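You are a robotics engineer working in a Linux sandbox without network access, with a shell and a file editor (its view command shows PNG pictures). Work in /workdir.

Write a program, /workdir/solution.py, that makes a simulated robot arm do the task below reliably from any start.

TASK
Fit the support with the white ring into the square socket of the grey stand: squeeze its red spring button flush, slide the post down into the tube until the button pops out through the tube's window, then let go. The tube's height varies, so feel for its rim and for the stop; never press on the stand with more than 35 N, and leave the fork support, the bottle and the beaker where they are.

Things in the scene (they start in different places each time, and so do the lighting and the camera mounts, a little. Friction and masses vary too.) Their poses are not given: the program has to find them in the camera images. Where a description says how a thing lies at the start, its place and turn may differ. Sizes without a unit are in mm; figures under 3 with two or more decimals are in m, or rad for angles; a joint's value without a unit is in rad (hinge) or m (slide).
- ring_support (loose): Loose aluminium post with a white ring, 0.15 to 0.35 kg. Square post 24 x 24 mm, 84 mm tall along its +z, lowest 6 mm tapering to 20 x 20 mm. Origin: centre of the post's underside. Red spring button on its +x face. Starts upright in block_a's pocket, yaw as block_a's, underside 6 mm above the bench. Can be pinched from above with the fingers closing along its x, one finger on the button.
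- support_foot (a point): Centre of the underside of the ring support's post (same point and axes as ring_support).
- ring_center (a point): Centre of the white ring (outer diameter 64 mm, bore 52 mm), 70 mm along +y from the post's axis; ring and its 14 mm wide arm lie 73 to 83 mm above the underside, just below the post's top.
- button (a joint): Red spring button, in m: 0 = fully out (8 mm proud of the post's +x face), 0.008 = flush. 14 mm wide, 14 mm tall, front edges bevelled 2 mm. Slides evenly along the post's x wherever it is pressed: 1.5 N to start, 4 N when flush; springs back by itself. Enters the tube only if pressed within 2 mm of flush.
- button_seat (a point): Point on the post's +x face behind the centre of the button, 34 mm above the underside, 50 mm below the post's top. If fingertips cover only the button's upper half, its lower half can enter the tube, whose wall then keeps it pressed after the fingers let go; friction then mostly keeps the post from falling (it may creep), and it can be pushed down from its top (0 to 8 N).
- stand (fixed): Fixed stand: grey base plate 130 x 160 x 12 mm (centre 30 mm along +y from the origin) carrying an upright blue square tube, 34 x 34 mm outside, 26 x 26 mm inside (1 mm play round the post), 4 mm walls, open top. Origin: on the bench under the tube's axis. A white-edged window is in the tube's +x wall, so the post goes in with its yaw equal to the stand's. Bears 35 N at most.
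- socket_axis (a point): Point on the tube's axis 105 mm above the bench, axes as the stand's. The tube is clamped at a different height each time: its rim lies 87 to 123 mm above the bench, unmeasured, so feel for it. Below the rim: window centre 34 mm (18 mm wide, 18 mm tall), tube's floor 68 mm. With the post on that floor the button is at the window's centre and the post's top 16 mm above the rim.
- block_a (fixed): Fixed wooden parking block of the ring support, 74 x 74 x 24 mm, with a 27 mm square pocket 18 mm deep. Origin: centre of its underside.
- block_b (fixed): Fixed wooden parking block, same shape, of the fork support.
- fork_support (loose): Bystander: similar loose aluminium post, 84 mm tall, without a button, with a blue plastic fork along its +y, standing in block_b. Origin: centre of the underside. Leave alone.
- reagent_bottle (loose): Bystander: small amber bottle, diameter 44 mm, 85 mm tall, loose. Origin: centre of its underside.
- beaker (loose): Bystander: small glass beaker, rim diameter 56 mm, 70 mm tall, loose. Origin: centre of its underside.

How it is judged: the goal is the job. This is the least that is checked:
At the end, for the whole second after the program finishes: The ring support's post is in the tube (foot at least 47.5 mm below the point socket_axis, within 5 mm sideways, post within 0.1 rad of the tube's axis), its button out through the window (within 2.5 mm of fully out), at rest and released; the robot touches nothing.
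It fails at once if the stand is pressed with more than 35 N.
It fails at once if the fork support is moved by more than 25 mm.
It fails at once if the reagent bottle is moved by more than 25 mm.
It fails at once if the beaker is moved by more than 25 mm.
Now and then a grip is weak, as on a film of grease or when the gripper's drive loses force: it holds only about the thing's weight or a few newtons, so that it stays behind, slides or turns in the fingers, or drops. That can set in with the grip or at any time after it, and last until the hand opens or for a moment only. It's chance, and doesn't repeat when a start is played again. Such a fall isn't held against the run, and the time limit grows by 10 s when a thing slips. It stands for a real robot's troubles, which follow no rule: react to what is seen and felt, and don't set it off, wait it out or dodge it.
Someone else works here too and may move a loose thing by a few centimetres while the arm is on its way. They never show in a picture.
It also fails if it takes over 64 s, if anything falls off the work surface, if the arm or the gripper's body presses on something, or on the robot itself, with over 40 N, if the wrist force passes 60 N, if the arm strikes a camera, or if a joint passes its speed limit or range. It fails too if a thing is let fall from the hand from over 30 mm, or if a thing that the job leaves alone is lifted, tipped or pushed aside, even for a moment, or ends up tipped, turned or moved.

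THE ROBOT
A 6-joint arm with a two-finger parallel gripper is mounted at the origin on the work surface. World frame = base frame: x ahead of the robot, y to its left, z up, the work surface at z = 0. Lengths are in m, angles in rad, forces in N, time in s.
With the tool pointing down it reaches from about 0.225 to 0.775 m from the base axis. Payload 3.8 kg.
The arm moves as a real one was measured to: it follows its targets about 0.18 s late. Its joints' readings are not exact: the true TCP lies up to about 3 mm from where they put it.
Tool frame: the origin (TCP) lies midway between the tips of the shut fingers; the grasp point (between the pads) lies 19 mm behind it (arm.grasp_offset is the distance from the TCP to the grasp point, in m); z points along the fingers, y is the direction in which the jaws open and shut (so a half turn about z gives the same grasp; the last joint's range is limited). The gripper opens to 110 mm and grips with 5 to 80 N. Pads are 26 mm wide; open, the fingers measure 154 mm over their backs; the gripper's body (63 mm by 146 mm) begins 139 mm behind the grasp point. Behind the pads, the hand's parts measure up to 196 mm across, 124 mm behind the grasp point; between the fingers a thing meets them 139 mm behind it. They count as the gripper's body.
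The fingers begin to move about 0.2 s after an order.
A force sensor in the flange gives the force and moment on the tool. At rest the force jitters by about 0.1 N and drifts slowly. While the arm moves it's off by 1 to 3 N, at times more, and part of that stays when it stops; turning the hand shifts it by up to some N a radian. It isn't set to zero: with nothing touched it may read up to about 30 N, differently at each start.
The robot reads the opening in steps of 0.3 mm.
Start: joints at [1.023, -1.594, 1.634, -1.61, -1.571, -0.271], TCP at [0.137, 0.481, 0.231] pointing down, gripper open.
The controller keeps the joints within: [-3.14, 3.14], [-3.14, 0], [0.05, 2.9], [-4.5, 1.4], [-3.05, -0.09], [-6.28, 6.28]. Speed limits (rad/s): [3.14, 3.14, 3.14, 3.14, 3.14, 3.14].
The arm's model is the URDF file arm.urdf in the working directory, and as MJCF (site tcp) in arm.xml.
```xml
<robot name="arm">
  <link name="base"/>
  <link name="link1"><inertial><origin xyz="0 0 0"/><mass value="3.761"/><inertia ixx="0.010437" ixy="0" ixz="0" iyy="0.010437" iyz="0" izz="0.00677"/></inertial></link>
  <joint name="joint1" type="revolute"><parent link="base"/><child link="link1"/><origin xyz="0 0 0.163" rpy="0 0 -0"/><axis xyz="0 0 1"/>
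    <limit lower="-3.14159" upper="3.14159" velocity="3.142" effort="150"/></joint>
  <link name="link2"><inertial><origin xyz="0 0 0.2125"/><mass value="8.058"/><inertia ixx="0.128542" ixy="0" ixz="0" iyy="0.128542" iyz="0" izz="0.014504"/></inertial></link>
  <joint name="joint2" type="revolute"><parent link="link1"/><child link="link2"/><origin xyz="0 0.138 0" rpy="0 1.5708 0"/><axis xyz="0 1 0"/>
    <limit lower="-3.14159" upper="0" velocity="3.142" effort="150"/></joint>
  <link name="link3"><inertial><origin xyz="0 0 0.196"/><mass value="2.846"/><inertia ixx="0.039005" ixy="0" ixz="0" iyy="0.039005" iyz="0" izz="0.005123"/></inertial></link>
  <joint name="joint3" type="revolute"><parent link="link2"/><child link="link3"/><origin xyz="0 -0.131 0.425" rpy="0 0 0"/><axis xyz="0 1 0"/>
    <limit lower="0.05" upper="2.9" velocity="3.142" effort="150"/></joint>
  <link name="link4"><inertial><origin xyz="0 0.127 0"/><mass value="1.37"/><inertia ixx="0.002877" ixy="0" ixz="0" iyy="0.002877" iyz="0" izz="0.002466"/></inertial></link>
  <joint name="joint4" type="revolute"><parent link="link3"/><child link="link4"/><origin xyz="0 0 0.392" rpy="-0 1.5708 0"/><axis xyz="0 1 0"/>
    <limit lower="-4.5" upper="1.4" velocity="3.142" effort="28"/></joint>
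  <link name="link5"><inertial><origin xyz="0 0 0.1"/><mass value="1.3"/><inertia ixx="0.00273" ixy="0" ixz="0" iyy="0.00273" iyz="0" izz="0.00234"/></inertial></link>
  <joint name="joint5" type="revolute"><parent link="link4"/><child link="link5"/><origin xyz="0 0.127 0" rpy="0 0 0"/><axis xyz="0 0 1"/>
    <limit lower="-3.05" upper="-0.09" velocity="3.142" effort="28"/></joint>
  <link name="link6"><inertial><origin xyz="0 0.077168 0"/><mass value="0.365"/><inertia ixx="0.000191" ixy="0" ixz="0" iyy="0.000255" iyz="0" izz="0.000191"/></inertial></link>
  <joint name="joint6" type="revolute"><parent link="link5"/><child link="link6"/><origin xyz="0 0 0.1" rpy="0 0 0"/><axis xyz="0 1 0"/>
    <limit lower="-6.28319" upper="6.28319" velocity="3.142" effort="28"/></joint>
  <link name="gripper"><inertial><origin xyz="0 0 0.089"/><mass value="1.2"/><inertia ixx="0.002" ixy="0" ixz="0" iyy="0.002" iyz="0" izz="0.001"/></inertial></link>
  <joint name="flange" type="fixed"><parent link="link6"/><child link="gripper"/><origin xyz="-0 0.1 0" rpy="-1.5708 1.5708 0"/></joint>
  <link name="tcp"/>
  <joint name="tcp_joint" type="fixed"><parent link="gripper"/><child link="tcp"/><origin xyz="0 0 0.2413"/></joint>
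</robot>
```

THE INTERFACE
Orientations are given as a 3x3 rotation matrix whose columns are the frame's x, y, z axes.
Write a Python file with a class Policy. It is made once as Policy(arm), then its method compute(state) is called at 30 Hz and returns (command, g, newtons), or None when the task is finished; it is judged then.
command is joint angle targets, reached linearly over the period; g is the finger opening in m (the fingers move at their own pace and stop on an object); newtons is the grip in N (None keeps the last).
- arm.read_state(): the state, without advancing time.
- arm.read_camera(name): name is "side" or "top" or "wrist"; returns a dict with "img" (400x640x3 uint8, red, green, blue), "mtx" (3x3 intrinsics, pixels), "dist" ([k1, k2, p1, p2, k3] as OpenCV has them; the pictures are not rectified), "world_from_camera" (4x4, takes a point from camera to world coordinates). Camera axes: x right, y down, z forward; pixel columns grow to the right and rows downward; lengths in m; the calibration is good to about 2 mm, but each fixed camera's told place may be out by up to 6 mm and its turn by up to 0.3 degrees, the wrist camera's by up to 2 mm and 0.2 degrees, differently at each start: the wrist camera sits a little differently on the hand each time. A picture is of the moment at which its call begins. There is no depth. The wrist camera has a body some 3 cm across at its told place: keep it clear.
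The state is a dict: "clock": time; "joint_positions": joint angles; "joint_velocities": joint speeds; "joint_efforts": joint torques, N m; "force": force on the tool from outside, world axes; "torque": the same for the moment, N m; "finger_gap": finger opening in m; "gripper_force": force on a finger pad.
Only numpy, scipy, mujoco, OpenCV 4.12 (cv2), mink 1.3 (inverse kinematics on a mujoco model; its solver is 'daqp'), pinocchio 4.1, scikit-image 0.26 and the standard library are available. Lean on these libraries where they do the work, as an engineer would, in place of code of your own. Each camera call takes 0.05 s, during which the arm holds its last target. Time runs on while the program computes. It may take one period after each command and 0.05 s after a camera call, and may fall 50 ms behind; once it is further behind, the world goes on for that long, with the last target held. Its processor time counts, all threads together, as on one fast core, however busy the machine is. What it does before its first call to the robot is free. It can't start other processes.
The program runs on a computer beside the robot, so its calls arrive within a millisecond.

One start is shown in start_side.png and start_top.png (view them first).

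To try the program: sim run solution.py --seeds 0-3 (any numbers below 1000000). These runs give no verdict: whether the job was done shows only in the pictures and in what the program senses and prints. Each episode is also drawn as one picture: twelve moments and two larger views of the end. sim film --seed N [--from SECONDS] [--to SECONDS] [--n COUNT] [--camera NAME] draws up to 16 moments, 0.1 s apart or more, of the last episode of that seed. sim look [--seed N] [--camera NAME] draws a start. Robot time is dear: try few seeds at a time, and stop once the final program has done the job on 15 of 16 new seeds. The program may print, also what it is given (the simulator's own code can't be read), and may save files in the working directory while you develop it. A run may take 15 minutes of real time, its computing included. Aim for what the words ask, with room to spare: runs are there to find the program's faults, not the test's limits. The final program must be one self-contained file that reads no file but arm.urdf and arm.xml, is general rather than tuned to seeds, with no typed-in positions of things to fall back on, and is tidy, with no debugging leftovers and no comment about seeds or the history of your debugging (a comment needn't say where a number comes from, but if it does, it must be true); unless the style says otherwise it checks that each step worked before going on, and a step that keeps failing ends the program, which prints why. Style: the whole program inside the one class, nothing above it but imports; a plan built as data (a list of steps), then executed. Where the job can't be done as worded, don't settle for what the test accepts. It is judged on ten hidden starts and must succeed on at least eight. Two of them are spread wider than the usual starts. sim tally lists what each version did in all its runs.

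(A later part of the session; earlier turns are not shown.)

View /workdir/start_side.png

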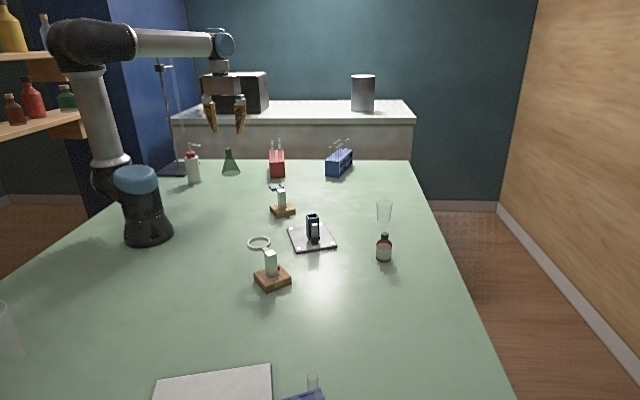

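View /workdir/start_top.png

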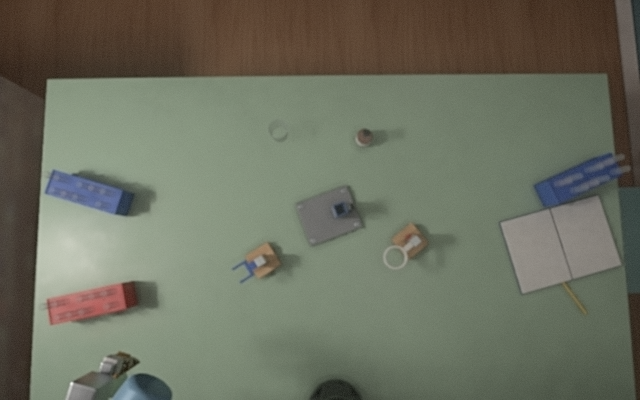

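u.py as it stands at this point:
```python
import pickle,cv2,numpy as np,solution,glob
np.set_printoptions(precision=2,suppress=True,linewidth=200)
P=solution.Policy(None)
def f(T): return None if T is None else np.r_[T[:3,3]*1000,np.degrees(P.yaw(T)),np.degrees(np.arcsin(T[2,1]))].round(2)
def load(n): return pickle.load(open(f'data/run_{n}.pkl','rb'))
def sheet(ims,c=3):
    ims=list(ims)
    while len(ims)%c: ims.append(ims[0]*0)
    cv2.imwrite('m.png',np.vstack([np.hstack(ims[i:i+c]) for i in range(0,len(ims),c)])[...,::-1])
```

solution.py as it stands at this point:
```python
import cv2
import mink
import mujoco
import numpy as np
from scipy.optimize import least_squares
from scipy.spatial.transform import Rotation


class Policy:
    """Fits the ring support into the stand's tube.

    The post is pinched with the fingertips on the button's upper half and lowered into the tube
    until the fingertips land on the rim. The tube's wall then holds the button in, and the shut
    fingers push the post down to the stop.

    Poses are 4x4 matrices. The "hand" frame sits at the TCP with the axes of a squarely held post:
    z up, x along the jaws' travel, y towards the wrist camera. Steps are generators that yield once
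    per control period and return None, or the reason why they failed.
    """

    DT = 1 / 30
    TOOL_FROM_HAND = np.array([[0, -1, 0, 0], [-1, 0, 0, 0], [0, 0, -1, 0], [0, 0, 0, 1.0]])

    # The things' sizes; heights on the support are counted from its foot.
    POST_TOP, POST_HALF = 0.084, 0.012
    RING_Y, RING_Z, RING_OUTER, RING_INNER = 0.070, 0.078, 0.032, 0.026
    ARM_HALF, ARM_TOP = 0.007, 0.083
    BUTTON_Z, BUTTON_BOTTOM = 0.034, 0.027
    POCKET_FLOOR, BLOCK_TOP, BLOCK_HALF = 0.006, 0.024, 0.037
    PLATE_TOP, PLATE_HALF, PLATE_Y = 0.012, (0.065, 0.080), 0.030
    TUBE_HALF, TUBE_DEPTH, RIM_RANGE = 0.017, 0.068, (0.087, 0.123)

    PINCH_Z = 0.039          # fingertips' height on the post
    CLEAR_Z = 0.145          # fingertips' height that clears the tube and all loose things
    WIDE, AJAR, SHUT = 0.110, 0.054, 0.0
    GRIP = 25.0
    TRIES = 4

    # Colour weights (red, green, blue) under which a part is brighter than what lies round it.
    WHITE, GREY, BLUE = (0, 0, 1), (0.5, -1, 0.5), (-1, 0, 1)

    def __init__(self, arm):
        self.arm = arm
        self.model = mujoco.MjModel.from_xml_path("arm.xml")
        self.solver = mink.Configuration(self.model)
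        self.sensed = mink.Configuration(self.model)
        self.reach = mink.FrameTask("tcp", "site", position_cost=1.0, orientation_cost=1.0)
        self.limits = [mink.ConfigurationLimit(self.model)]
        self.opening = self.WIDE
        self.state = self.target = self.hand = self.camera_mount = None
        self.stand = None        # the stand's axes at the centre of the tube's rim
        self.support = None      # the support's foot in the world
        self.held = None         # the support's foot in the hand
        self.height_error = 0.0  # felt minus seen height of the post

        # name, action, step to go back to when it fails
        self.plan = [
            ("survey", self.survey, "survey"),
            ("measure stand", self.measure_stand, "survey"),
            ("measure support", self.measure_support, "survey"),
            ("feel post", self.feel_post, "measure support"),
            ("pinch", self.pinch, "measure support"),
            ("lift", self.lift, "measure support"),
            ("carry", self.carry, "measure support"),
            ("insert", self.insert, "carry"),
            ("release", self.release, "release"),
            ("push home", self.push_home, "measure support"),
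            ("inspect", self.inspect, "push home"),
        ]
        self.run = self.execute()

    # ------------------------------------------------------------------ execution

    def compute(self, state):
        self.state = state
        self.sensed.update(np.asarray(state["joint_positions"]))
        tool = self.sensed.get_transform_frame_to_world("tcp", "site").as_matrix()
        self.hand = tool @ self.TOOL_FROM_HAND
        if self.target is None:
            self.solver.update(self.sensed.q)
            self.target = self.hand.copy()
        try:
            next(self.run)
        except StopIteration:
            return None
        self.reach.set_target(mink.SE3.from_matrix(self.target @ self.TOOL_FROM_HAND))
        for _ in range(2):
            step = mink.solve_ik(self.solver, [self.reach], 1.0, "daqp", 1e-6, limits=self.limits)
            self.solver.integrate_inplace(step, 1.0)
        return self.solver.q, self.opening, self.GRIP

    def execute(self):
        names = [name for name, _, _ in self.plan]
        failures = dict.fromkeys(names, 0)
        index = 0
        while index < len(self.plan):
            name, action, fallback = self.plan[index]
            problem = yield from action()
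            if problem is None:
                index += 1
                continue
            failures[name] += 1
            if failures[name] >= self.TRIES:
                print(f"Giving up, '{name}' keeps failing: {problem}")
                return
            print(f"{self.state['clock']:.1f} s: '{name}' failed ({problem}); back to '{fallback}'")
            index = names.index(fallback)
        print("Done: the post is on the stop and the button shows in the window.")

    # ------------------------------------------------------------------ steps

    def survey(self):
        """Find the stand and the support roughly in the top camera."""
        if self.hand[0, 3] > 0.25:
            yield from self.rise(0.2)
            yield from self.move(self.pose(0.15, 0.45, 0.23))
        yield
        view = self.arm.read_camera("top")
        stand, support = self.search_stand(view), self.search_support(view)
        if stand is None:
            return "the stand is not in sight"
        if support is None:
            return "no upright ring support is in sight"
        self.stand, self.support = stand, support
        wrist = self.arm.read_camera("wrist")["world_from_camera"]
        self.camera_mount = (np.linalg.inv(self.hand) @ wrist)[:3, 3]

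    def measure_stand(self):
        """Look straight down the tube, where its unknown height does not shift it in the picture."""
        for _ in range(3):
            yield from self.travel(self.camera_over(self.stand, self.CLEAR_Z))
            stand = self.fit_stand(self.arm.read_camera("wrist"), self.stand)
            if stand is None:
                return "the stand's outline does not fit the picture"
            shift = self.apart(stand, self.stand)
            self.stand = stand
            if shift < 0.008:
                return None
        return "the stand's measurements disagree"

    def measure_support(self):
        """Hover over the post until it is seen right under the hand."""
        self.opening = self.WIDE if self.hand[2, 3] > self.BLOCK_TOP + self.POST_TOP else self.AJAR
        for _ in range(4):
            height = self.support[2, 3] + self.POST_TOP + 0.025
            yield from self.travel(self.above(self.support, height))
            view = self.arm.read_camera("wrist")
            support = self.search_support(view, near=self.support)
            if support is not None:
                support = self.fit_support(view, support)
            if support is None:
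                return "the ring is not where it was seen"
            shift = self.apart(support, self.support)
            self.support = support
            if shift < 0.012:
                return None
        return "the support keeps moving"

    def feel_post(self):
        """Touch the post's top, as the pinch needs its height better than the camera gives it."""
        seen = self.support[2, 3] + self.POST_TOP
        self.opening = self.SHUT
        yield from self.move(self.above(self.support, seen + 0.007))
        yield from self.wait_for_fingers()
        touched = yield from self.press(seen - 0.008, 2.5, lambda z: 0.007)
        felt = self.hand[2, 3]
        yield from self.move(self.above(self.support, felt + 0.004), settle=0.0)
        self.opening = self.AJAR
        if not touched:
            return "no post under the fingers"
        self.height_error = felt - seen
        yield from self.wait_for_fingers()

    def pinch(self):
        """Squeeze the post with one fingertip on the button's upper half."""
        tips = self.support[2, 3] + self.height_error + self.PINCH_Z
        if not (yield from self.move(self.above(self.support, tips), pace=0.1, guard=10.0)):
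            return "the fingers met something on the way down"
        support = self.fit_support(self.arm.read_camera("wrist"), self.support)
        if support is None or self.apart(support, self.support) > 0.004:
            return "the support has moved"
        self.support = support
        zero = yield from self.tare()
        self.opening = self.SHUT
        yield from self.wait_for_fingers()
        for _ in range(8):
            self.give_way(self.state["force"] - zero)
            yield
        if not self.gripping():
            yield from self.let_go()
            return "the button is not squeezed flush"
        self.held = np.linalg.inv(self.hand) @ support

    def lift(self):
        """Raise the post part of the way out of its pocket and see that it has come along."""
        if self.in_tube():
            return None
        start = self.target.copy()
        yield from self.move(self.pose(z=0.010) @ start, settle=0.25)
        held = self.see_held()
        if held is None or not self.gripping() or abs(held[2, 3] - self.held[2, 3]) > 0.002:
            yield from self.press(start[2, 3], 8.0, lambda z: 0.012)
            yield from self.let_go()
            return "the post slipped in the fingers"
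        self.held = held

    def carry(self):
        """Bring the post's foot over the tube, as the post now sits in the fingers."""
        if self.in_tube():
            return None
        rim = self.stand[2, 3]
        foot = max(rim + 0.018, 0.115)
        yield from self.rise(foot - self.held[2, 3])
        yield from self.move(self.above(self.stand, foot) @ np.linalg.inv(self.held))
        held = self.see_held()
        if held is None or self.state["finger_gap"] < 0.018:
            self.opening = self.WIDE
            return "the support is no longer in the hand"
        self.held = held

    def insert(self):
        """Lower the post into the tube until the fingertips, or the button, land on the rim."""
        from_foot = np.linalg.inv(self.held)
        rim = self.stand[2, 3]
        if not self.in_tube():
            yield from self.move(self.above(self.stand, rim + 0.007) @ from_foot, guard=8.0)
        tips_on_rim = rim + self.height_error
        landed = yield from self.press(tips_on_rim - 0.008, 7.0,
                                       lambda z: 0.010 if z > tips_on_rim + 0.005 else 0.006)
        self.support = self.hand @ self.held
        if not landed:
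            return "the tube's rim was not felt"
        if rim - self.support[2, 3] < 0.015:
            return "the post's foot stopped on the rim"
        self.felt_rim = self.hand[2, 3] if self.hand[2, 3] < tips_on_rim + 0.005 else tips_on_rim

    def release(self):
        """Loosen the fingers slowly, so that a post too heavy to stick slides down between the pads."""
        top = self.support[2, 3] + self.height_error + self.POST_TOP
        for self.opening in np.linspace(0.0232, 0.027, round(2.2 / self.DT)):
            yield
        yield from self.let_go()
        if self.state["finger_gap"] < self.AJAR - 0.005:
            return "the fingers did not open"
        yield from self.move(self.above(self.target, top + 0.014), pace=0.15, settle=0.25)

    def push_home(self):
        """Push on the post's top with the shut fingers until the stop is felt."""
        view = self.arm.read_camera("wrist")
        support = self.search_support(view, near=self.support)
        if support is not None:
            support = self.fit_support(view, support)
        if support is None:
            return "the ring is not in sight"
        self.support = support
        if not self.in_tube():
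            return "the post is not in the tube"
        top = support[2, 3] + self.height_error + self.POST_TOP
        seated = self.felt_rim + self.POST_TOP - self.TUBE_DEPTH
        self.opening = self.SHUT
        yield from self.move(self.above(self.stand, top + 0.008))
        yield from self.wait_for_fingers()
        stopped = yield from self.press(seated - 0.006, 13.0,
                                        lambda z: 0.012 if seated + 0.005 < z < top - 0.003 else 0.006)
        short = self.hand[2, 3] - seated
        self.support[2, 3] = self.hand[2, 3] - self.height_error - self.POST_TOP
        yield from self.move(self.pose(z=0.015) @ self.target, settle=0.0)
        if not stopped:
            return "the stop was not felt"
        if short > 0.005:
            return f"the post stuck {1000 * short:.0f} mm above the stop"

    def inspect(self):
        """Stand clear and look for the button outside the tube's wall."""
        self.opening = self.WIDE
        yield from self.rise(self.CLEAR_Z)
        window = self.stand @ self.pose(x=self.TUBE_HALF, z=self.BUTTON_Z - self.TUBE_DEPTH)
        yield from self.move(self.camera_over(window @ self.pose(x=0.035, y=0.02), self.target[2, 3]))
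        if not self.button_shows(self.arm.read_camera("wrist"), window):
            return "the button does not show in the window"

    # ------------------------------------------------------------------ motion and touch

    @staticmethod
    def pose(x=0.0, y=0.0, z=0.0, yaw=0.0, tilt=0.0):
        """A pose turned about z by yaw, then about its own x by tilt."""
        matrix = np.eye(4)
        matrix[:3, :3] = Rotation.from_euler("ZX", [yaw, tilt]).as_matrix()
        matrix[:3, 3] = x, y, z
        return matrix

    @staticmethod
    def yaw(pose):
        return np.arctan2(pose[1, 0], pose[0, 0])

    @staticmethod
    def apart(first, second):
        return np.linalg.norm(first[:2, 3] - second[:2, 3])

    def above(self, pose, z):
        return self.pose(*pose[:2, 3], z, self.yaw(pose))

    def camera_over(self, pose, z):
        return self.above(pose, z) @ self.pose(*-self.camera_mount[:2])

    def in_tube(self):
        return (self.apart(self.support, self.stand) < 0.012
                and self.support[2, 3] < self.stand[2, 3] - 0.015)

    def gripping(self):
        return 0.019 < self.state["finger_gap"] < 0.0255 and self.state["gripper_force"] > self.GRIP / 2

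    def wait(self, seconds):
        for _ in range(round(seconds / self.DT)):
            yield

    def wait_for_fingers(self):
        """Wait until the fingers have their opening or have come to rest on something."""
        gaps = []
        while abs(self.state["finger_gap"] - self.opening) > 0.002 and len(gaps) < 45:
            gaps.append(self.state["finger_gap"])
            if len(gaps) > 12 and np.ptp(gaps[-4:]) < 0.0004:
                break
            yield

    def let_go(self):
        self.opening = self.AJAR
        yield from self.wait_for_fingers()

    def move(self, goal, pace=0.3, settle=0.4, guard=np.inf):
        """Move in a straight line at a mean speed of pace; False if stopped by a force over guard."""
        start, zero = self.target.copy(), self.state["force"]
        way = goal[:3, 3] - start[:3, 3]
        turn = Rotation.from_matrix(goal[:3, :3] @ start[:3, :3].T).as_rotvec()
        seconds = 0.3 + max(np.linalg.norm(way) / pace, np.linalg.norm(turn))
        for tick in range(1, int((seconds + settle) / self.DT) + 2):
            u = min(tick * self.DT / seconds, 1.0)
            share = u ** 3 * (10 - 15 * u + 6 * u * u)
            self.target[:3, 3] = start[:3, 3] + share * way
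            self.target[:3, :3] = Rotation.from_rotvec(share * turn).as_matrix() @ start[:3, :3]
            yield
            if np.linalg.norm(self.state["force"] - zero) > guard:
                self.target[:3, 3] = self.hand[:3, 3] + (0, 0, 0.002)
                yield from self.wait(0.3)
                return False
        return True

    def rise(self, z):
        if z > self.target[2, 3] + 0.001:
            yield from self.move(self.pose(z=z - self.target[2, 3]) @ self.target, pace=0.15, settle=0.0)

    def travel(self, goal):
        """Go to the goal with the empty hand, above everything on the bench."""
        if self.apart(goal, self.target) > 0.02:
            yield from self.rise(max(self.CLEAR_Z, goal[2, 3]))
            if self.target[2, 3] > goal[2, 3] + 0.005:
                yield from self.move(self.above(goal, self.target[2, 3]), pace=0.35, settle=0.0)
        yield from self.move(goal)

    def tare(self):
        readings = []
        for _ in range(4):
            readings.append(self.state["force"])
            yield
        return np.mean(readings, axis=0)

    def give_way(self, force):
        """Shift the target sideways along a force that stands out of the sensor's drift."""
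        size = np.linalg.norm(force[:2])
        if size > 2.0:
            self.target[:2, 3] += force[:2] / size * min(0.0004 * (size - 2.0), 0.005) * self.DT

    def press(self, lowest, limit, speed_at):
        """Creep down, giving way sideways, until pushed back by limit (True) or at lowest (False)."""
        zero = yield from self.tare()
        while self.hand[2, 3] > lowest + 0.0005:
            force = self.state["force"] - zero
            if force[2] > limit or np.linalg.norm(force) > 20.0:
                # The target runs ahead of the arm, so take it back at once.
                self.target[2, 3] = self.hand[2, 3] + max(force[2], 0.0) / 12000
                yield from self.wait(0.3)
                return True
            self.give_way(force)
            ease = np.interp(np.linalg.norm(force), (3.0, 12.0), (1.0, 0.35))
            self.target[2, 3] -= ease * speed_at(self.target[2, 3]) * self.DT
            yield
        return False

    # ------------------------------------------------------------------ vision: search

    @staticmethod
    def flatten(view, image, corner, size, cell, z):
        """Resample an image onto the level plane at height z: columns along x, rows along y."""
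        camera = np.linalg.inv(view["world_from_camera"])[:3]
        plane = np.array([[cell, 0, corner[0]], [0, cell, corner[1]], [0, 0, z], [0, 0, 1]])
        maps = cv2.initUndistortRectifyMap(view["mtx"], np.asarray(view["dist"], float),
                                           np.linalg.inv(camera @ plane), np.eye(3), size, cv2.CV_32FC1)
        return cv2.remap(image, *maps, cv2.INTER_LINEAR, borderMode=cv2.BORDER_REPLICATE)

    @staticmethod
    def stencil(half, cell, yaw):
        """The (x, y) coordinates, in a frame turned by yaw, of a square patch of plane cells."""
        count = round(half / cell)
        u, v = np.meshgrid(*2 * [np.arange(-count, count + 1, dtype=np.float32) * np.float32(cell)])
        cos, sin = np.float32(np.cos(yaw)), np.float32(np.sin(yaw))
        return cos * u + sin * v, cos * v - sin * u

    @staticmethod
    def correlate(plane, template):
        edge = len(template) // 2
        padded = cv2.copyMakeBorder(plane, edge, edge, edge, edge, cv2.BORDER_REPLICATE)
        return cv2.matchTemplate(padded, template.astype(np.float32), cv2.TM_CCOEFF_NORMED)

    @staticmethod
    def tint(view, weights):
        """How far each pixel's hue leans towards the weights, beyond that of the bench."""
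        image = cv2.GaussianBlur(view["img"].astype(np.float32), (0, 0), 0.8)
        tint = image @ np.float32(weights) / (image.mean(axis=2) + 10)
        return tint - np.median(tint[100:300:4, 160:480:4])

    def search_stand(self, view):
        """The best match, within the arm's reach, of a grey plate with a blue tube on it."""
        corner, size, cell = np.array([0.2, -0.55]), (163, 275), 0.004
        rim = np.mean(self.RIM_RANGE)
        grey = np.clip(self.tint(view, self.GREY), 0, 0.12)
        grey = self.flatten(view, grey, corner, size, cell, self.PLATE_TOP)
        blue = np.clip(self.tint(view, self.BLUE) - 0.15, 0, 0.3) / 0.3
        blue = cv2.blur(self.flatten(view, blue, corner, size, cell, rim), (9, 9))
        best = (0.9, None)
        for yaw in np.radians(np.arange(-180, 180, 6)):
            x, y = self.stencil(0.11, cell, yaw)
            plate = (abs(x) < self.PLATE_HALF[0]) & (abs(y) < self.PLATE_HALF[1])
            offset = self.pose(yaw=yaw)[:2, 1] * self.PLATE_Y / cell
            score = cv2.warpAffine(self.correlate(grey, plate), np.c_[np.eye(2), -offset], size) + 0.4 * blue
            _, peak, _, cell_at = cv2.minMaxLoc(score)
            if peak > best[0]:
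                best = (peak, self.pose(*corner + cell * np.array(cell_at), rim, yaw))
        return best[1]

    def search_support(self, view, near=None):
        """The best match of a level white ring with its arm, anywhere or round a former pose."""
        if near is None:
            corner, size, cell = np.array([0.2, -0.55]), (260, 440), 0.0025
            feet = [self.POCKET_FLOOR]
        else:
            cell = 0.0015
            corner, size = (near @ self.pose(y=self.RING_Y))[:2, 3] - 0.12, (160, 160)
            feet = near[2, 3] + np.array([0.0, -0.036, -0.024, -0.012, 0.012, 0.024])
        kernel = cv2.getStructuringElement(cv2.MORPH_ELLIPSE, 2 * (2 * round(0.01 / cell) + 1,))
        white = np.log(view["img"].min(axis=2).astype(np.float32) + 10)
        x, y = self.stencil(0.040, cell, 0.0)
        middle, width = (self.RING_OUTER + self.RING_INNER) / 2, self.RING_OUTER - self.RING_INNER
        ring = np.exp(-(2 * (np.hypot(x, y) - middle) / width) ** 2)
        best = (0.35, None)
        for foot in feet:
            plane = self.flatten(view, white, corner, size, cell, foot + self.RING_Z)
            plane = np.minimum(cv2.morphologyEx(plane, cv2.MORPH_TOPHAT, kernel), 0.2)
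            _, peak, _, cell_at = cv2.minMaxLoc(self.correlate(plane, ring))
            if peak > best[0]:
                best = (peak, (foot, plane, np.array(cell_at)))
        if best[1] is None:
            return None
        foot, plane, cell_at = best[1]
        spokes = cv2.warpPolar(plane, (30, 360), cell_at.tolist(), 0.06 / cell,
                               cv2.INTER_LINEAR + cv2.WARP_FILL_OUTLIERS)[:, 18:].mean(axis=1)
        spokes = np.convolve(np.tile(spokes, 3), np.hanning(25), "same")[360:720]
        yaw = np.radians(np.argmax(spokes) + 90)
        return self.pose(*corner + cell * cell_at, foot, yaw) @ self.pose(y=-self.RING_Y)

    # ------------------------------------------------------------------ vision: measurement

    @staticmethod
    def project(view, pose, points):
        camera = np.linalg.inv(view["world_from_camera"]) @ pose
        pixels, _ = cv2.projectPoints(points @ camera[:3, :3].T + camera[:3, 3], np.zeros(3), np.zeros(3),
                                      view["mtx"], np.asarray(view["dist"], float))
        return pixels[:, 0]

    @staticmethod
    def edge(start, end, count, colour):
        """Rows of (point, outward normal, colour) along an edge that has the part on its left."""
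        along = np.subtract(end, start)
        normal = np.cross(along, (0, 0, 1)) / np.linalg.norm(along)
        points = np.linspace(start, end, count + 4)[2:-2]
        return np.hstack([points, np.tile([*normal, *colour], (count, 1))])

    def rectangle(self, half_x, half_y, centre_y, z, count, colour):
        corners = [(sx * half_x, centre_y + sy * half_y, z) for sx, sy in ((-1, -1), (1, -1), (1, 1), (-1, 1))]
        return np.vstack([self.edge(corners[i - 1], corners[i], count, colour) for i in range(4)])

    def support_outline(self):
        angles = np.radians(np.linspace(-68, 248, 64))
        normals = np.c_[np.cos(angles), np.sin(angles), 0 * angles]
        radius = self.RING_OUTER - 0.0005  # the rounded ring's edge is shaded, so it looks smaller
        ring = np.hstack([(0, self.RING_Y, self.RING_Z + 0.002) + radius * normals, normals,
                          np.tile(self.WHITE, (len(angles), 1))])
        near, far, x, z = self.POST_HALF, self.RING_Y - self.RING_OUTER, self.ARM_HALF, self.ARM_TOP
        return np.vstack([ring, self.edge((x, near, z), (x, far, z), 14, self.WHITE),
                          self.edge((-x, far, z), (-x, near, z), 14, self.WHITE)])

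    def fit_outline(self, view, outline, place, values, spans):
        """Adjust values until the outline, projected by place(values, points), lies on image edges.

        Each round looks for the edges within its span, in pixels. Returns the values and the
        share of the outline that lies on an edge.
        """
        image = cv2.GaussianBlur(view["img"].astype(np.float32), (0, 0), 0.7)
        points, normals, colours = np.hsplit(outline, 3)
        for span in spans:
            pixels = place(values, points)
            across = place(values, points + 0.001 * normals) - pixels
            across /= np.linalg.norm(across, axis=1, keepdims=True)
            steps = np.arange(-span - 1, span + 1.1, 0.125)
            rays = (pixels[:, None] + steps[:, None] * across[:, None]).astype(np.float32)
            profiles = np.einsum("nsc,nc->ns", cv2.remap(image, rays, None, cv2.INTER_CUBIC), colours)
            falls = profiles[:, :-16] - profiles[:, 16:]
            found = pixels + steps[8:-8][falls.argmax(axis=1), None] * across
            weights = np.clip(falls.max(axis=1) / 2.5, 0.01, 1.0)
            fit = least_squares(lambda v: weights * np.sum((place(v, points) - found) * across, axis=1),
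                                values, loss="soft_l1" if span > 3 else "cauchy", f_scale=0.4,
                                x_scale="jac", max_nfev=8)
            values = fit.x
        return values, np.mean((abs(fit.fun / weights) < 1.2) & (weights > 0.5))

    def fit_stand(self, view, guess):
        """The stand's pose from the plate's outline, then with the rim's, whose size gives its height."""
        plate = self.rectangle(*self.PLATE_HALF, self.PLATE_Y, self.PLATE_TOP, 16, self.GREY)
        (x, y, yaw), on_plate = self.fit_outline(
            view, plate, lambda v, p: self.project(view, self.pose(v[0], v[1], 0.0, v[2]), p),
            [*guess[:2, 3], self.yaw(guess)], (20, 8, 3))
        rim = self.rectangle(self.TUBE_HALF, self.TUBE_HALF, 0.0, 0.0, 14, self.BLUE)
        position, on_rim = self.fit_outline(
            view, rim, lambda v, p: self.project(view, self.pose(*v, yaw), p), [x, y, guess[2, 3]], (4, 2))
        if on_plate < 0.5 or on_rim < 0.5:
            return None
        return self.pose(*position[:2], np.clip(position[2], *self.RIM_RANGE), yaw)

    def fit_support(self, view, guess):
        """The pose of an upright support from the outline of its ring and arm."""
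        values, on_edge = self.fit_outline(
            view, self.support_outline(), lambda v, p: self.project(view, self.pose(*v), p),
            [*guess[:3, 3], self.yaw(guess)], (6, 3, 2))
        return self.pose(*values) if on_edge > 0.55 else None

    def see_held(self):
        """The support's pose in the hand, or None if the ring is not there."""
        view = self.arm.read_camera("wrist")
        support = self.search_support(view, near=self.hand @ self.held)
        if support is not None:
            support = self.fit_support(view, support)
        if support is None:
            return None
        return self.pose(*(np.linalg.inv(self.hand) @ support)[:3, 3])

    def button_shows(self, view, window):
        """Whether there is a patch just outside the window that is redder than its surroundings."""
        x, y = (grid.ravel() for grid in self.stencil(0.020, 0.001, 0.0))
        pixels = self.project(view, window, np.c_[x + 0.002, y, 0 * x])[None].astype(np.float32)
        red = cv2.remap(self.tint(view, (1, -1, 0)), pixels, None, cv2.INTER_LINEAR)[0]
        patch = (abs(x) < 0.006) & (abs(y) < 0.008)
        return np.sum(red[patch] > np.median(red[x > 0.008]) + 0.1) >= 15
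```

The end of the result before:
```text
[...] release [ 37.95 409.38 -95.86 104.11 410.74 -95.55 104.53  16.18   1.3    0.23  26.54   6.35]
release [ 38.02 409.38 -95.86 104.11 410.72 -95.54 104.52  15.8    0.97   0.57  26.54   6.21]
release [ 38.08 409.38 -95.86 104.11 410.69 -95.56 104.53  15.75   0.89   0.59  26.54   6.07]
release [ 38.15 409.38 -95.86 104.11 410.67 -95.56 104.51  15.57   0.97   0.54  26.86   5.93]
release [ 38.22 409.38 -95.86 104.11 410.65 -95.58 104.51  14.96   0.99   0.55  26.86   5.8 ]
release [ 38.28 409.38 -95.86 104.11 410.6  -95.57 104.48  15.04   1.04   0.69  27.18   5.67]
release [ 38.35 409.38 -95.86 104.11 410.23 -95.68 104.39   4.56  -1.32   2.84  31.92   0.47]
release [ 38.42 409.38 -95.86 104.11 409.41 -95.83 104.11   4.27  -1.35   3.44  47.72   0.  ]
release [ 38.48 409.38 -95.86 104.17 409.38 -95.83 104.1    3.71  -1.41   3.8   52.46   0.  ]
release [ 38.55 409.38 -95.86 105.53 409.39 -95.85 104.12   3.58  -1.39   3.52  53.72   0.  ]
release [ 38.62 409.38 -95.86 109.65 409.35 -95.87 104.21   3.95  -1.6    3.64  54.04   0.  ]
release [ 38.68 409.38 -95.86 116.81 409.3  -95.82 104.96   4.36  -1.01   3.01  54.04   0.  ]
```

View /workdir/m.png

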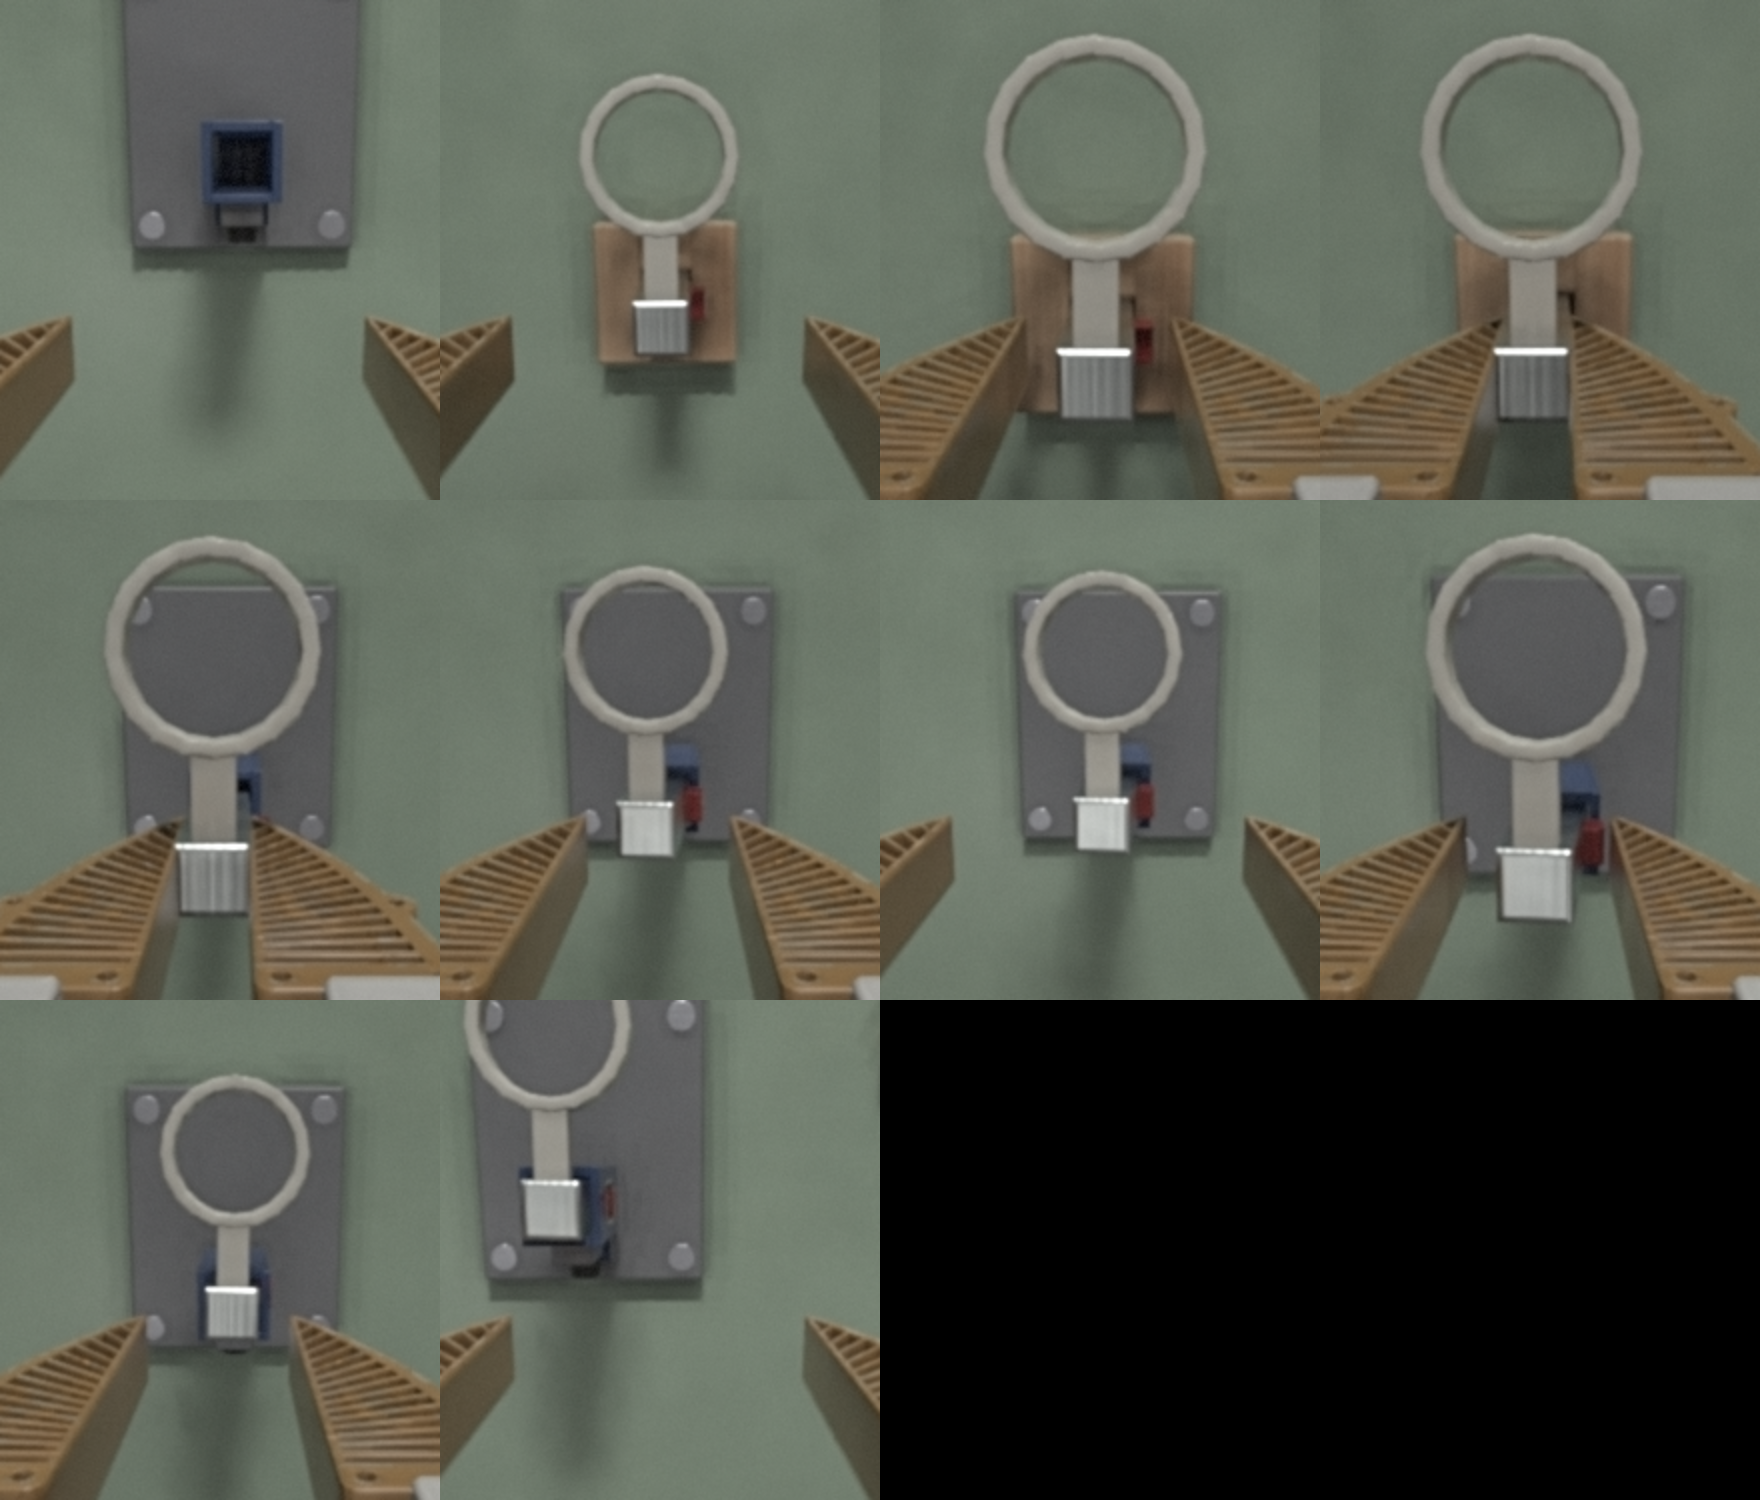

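```bash
cd /workdir; python - <<'E'
s=open('solution.py').read()
def rep(a,b):
    global s
    assert s.count(a)==1,(s.count(a),a); s=s.replace(a,b)
def between(a,b,new):
    global s
    i=s.index(a);j=s.index(b,i); s=s[:i]+new+s[j:]
rep("""        self.height_error = 0.0  # felt minus seen height of the post
""","""        self.height_error = 0.0  # felt minus seen height of the post
        self.felt_rim = None     # the hand's height with the fingertips on the rim
""")
rep("""            ("push home",""","""            ("check entry", self.check_entry, "measure support"),
            ("push home",""")
rep("""self.inspect, "push home")""","""self.inspect, "check entry")""")
between("    def measure_support","    # ------------------------------------------------------------------ motion",'''    def measure_support(self):
        """Hover over the post until it is seen right under the hand."""
        self.opening = self.AJAR
        for _ in range(4):
            former = self.support
            yield from self.travel(self.above(former, former[2, 3] + self.POST_TOP + 0.025))
            if not self.see_support():
                return "the ring is not where it was seen"
            if self.apart(former, self.support) < 0.012:
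                return None
        return "the support keeps moving"

    def feel_post(self):
        """Touch the post's top, as the pinch needs its height better than the camera gives it."""
        seen = self.support[2, 3] + self.POST_TOP
        self.opening = self.SHUT
        yield from self.move(self.above(self.support, seen + 0.007))
        yield from self.wait_for_fingers()
        touched = yield from self.press(seen - 0.008, 2.5, lambda z: 0.007)
        felt = self.hand[2, 3]
        yield from self.move(self.above(self.support, felt + 0.004), settle=0.0)
        yield from self.let_go()
        if not touched:
            return "no post under the fingers"
        self.height_error = felt - seen

    def pinch(self):
        """Squeeze the post with one fingertip on the button's upper half."""
        tips = self.support[2, 3] + self.height_error + self.PINCH_Z
        goal = self.above(self.support, tips)
        if self.in_tube():  # there the post leans on its button, so go by the tube
            goal = self.above(self.stand, tips) @ self.pose(x=-self.held[0, 3])
        if not (yield from self.move(goal, pace=0.1, guard=10.0)):
            return "the fingers met something on the way down"
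        support = self.fit_support(self.arm.read_camera("wrist"), self.support)
        if support is None or self.apart(support, self.support) > 0.004:
            return "the support has moved"
        self.support = support
        zero = yield from self.tare()
        self.opening = self.SHUT
        yield from self.wait_for_fingers()
        for tick in range(45):
            strain = self.state["force"] - zero
            if tick > 2 and np.linalg.norm(strain[:2]) < 3.0:
                break
            self.give_way(strain)
            yield
        self.held = np.linalg.inv(self.hand) @ support
        held = self.see_held()
        if held is None or not self.gripping():
            yield from self.let_go()
            return "the grip is weak or askew"
        self.held = held

    def lift(self):
        """Raise the post part of the way out of its pocket and see that it has come along."""
        if self.in_tube():
            return None
        start = self.target.copy()
        yield from self.move(self.pose(z=0.010) @ start, settle=0.25)
        held = self.see_held()
        if held is None or not self.gripping() or abs(held[2, 3] - self.held[2, 3]) > 0.002:
            yield from self.press(start[2, 3], 8.0, lambda z: 0.012)
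            yield from self.let_go()
            return "the post slipped in the fingers"
        self.held = held

    def carry(self):
        """Bring the post's foot over the tube, and see how the post now sits in the fingers."""
        if self.in_tube():
            return None
        foot = max(self.stand[2, 3] + 0.018, 0.115)
        yield from self.rise(foot - self.held[2, 3])
        for _ in range(3):
            yield from self.move(self.above(self.stand, foot) @ np.linalg.inv(self.held))
            held = self.see_held()
            if held is None or self.state["finger_gap"] < 0.018:
                return "the support is no longer in the hand"
            shift = np.linalg.norm((held - self.held)[:3, 3])
            self.held = held
            if shift < 0.005:
                break

    def insert(self):
        """Lower the post into the tube until the fingertips, or the button, land on the rim."""
        rim = self.stand[2, 3]
        if not self.in_tube():
            yield from self.move(self.above(self.stand, rim + 0.005) @ np.linalg.inv(self.held), guard=8.0)
        expected = rim + self.height_error
        landed = yield from self.press(expected - 0.010, 5.5, lambda z: 0.010 if z > expected + 0.003 else 0.006,
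                                       stiffness=7000.0)
        held = self.see_held()
        if held is not None:
            self.held = held
        self.support = self.above(self.stand, (self.hand @ self.held)[2, 3])
        if not landed:
            return "the tube's rim was not felt"
        if not self.in_tube():
            return "the post's foot stopped on the rim"
        self.felt_rim = self.hand[2, 3] if self.hand[2, 3] < expected + 0.004 else None

    def release(self):
        """Loosen the fingers slowly, so that a post too heavy to stick slides down between the pads."""
        top = self.support[2, 3] + self.height_error + self.POST_TOP
        zero = self.state["force"]
        for opening in np.linspace(0.0232, 0.027, round(2.2 / self.DT)):
            self.opening = opening
            self.give_way(self.state["force"] - zero, upwards=True)
            yield
        yield from self.let_go()
        if self.state["finger_gap"] < self.AJAR - 0.005:
            return "the fingers did not open"
        yield from self.move(self.above(self.target, top + 0.014), pace=0.15)

    def check_entry(self):
        """See that the button is inside the tube rather than resting on its rim."""
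        if not self.see_support():
            return "the ring is not in sight"
        if not self.in_tube():
            return "the post is not in the tube"
        rim = self.stand[2, 3] if self.felt_rim is None else self.felt_rim - self.height_error
        if rim - self.support[2, 3] < self.BUTTON_Z + 0.002:
            return "the button rests on the rim"
        yield

    def push_home(self):
        """Push on the post's top with the shut fingers until the stop is felt."""
        top = self.support[2, 3] + self.height_error + self.POST_TOP
        rim = self.stand[2, 3] + self.height_error if self.felt_rim is None else self.felt_rim
        seated = rim + self.POST_TOP - self.TUBE_DEPTH
        self.opening = self.SHUT
        yield from self.move(self.above(self.stand, top + 0.008))
        yield from self.wait_for_fingers()
        stopped = yield from self.press(seated - 0.008, 13.0,
                                        lambda z: 0.010 if seated + 0.005 < z < top - 0.003 else 0.006)
        short = self.hand[2, 3] - seated
        self.support[2, 3] = self.hand[2, 3] - self.height_error - self.POST_TOP
        yield from self.move(self.pose(z=0.015) @ self.target, settle=0.0)
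        if not stopped:
            return "the stop was not felt"
        if short > 0.005:
            return f"the post stuck {1000 * short:.0f} mm above the stop"

    def inspect(self):
        """Stand clear and look for the button outside the tube's wall."""
        self.opening = self.WIDE
        yield from self.rise(self.CLEAR_Z)
        window = self.above(self.stand, self.support[2, 3] + self.BUTTON_Z) @ self.pose(x=self.TUBE_HALF)
        yield from self.move(self.camera_over(window @ self.pose(x=0.035, y=0.02), self.target[2, 3]))
        if not self.button_shows(self.arm.read_camera("wrist"), window):
            yield from self.move(self.above(self.stand, self.target[2, 3]))
            return "the button does not show in the window"

''')
rep("""self.stand[2, 3] - 0.015)""","""self.stand[2, 3] - 0.012)""")
between("    def give_way","        while self.hand[2, 3] > lowest",'''    def give_way(self, force, upwards=False):
        """Shift the target sideways, and up if asked, along a force that stands out of the drift."""
        push = np.array([force[0], force[1], max(force[2] - 2.0, 0.0) if upwards else 0.0])
        size = np.linalg.norm(push)
        if size > 2.0:
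            self.target[:3, 3] += push / size * min(0.0004 * (size - 2.0), 0.005) * self.DT

    def press(self, lowest, limit, speed_at, stiffness=12000.0):
        """Creep down, giving way sideways, until pushed back by limit (True) or at lowest (False).

        After a contact, whose stiffness is given in N/m, the hand backs off until it barely touches.
        """
        zero = yield from self.tare()
''')
rep("""                # The target runs ahead of the arm, so take it back at once.
""","")
rep("max(force[2], 0.0) / 12000","max(force[2], 0.0) / stiffness")
between("    def see_held","    def button_shows",'''    def find_support(self, view, near):
        guess = self.search_support(view, near)
        return None if guess is None else self.fit_support(view, guess)

    def see_support(self):
        """Update the pose of the standing support from the wrist camera; False if it is not there."""
        support = self.find_support(self.arm.read_camera("wrist"), self.support)
        if support is not None:
            self.support = support
        return support is not None

    def see_held(self):
        """The support's pose in the hand, or None if the ring is not there.

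        The pads leave the post free to slide and to tilt about the jaws' axis. If the ring has
        moved, the tilt follows from where the edges of the post's top lie relative to it.
        """
        view = self.arm.read_camera("wrist")
        view = dict(view, world_from_camera=np.linalg.inv(self.hand) @ view["world_from_camera"])
        level = self.find_support(view, self.pose(*self.held[:3, 3]))
        if level is None:
            return None
        from_ring = self.pose(y=-self.RING_Y, z=-self.RING_Z)
        ring = (level @ np.linalg.inv(from_ring))[:3, 3]
        rise = ring[2] + self.height_error + self.PINCH_Z - self.RING_Z
        if abs(rise) < 0.0025 and abs(level[1, 3]) < 0.0025:
            return self.pose(*level[:3, 3])
        tilts = np.arange(max(min(rise / 0.06, 0.0) - 0.04, -0.6), min(max(rise / 0.06, 0.0) + 0.04, 0.3), 0.004)
        tilt = max(tilts, key=lambda t: self.top_contrast(view, self.pose(*ring, tilt=t) @ from_ring))
        values, _ = self.fit_outline(
            view, self.support_outline(), lambda v, p: self.project(view, self.pose(*v, tilt=tilt) @ from_ring, p),
            [*ring, 0.0], (3, 2))
        tilt = max(tilts, key=lambda t: self.top_contrast(view, self.pose(*values, tilt=t) @ from_ring))
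        return self.pose(*(self.pose(*values, tilt=tilt) @ from_ring)[:3, 3], tilt=tilt)

    def top_contrast(self, view, support):
        """How strongly the picture shows the far and near edges of the post's top at this pose."""
        contrast = 0.0
        for y, half, weight in ((-self.POST_HALF, 0.009, 1.0), (self.POST_HALF, 0.005, 0.5)):
            line = np.linspace((-half, y, self.POST_TOP - 0.001), (half, y, self.POST_TOP - 0.001), 12)
            pixels = self.project(view, support, line)
            rays = (pixels + np.array([[[0, -1.0]], [[0, 1.0]]])).astype(np.float32)
            sides = cv2.remap(view["img"], rays, None, cv2.INTER_LINEAR).astype(float)
            contrast += weight * np.sqrt(np.linalg.norm(np.median(sides[0] - sides[1], axis=0)))
        return contrast

''')
rep("feet = [self.POCKET_FLOOR]","feet = self.POCKET_FLOOR + np.array([0.0, 0.03, 0.06])")
rep("""    BUTTON_Z, BUTTON_BOTTOM = 0.034, 0.027
    POCKET_FLOOR, BLOCK_TOP, BLOCK_HALF = 0.006, 0.024, 0.037
""","""    BUTTON_Z, POCKET_FLOOR = 0.034, 0.006
""")
open('solution.py','w').write(s)
E
cat > tt.py <<'E'
from u import *
import sys
for n in sorted(glob.glob('data/run_*'))[2:]:
    L,p=pickle.load(open(n,'rb'));o=[]
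    for nm,c,v,H,t in p:
        if nm in('lift','carry'):
            v=dict(v,world_from_camera=np.linalg.inv(H)@v['world_from_camera'])
            l=P.find_support(v,P.pose(z=-.039));fr=P.pose(y=-.07,z=-.078);r=(l@np.linalg.inv(fr))[:3,3]
            T=np.arange(-.4,.1,.004);sc=np.array([P.top_contrast(v,P.pose(*r,tilt=t)@fr) for t in T]);b=T[sc.argmax()]
            o.append((round(np.degrees(b),1).item(),round(sc.max(),1).item(),round(sc[abs(T-b)>.05].max(),1).item()))
    print(n,o)
E
python tt.py
```

```text
data/run_225437600.pkl [(-1.1, 14.1, 6.3), (-0.7, 11.1, 6.9)]
data/run_225444185.pkl [(-2.5, 9.8, 9.6), (-0.9, 14.1, 10.0)]
data/run_225494247.pkl [(0.7, 11.0, 11.0), (-1.1, 13.3, 11.8)]
data/run_225494495.pkl [(-1.6, 11.8, 11.1), (-0.7, 11.9, 8.2)]
data/run_225495118.pkl [(0.5, 11.8, 9.6), (-2.1, 12.2, 8.9)]
data/run_225499251.pkl [(-3.0, 8.8, 7.0), (-0.5, 13.2, 6.6)]
data/run_225513649.pkl [(0.5, 11.1, 10.5), (-1.4, 13.5, 8.8)]
data/run_225514673.pkl [(-0.9, 12.2, 6.0), (0.0, 11.6, 6.2)]
data/run_225518313.pkl [(1.6, 12.2, 12.0), (-0.9, 14.9, 11.6)]
data/run_225523424.pkl [(0.7, 12.8, 11.0), (1.6, 14.6, 12.2)]
```

```bash
cd /workdir; cat > tt.py <<'E'
from u import *
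import sys
def con(v,S,y,half,d):
    line=np.linspace((-half,y,.083),(half,y,.083),12);px=P.project(v,S,line)
    rays=(px+np.array([[[0,-d]],[[0,d]]])).astype('f4');s=cv2.remap(v['img'].astype('f4'),rays,None,cv2.INTER_CUBIC)
    return np.linalg.norm(np.median(s[0]-s[1],axis=0))
ims=[]
for n in sorted(glob.glob('data/run_*'))[2:]:
    L,p=pickle.load(open(n,'rb'));o=[]
    for nm,c,v,H,t in p:
        if nm in('lift','carry'):
            v=dict(v,world_from_camera=np.linalg.inv(H)@v['world_from_camera'])
            l=P.find_support(v,P.pose(z=-.039));fr=P.pose(y=-.07,z=-.078);r=(l@np.linalg.inv(fr))[:3,3]
            T=np.arange(-.3,.1,.003);sc=np.array([con(v,P.pose(*r,tilt=t)@fr,-.012,.009,.75) for t in T]);b=T[sc.argmax()]
            o.append((round(np.degrees(b),1).item(),round(sc.max()),round(sc[abs(T-b)>.05].max())))
            u=P.project(v,l,np.array([[0,0,.084]]))[0].astype(int)
            ims.append(cv2.resize(v['img'][u[1]-35:u[1]+55,u[0]-30:u[0]+30],None,fx=3,fy=3,interpolation=cv2.INTER_CUBIC))
    print(n,o)
sheet(ims,10)
E
python tt.py
```

View /workdir/m.png

```text
data/run_225437600.pkl [(-0.7, 80, 11), (-0.3, 52, 10)]
data/run_225444185.pkl [(1.7, 60, 26), (-0.5, 68, 59)]
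data/run_225494247.pkl [(1.4, 57, 16), (1.9, 43, 42)]
data/run_225494495.pkl [(1.5, 37, 21), (-0.2, 81, 25)]
data/run_225495118.pkl [(1.7, 48, 10), (-1.5, 67, 41)]
data/run_225499251.pkl [(-2.2, 35, 30), (-1.0, 88, 13)]
data/run_225513649.pkl [(1.5, 58, 22), (-1.0, 87, 42)]
data/run_225514673.pkl [(-1.2, 57, 13), (-0.5, 66, 11)]
data/run_225518313.pkl [(2.2, 60, 26), (-0.2, 101, 94)]
data/run_225523424.pkl [(1.4, 59, 18), (2.2, 75, 26)]
```

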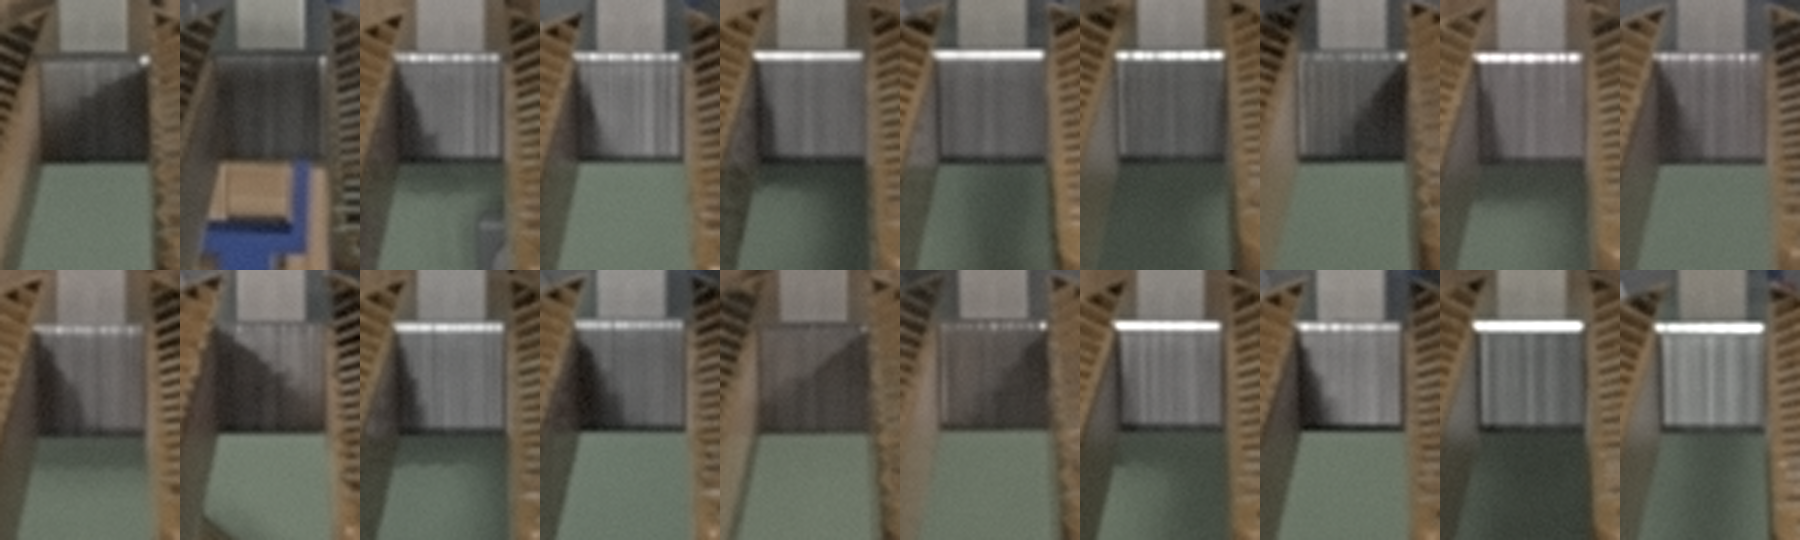

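```bash
cd /workdir; sed -i 's/return np.linalg.norm(np.median(s\[0\]-s\[1\],axis=0))/return np.median((s[1]-s[0]).mean(axis=1))/' tt.py; python tt.py
```

```text
data/run_225437600.pkl [(-0.7, 46, 6), (-0.3, 30, 3)]
data/run_225444185.pkl [(-1.5, 15, 5), (-0.5, 39, 1)]
data/run_225494247.pkl [(-2.6, 9, 8), (-1.5, 25, 1)]
data/run_225494495.pkl [(-1.5, 12, 2), (-0.2, 47, 3)]
data/run_225495118.pkl [(-2.6, 5, 1), (-1.5, 39, 1)]
data/run_225499251.pkl [(-2.2, 20, 4), (-1.0, 51, 1)]
data/run_225513649.pkl [(-2.1, 13, 4), (-1.0, 50, 1)]
data/run_225514673.pkl [(-1.2, 33, 1), (-0.5, 38, 1)]
data/run_225518313.pkl [(-1.4, 15, 1), (-0.2, 59, 1)]
data/run_225523424.pkl [(-2.1, 10, 2), (-1.4, 15, 3)]
```

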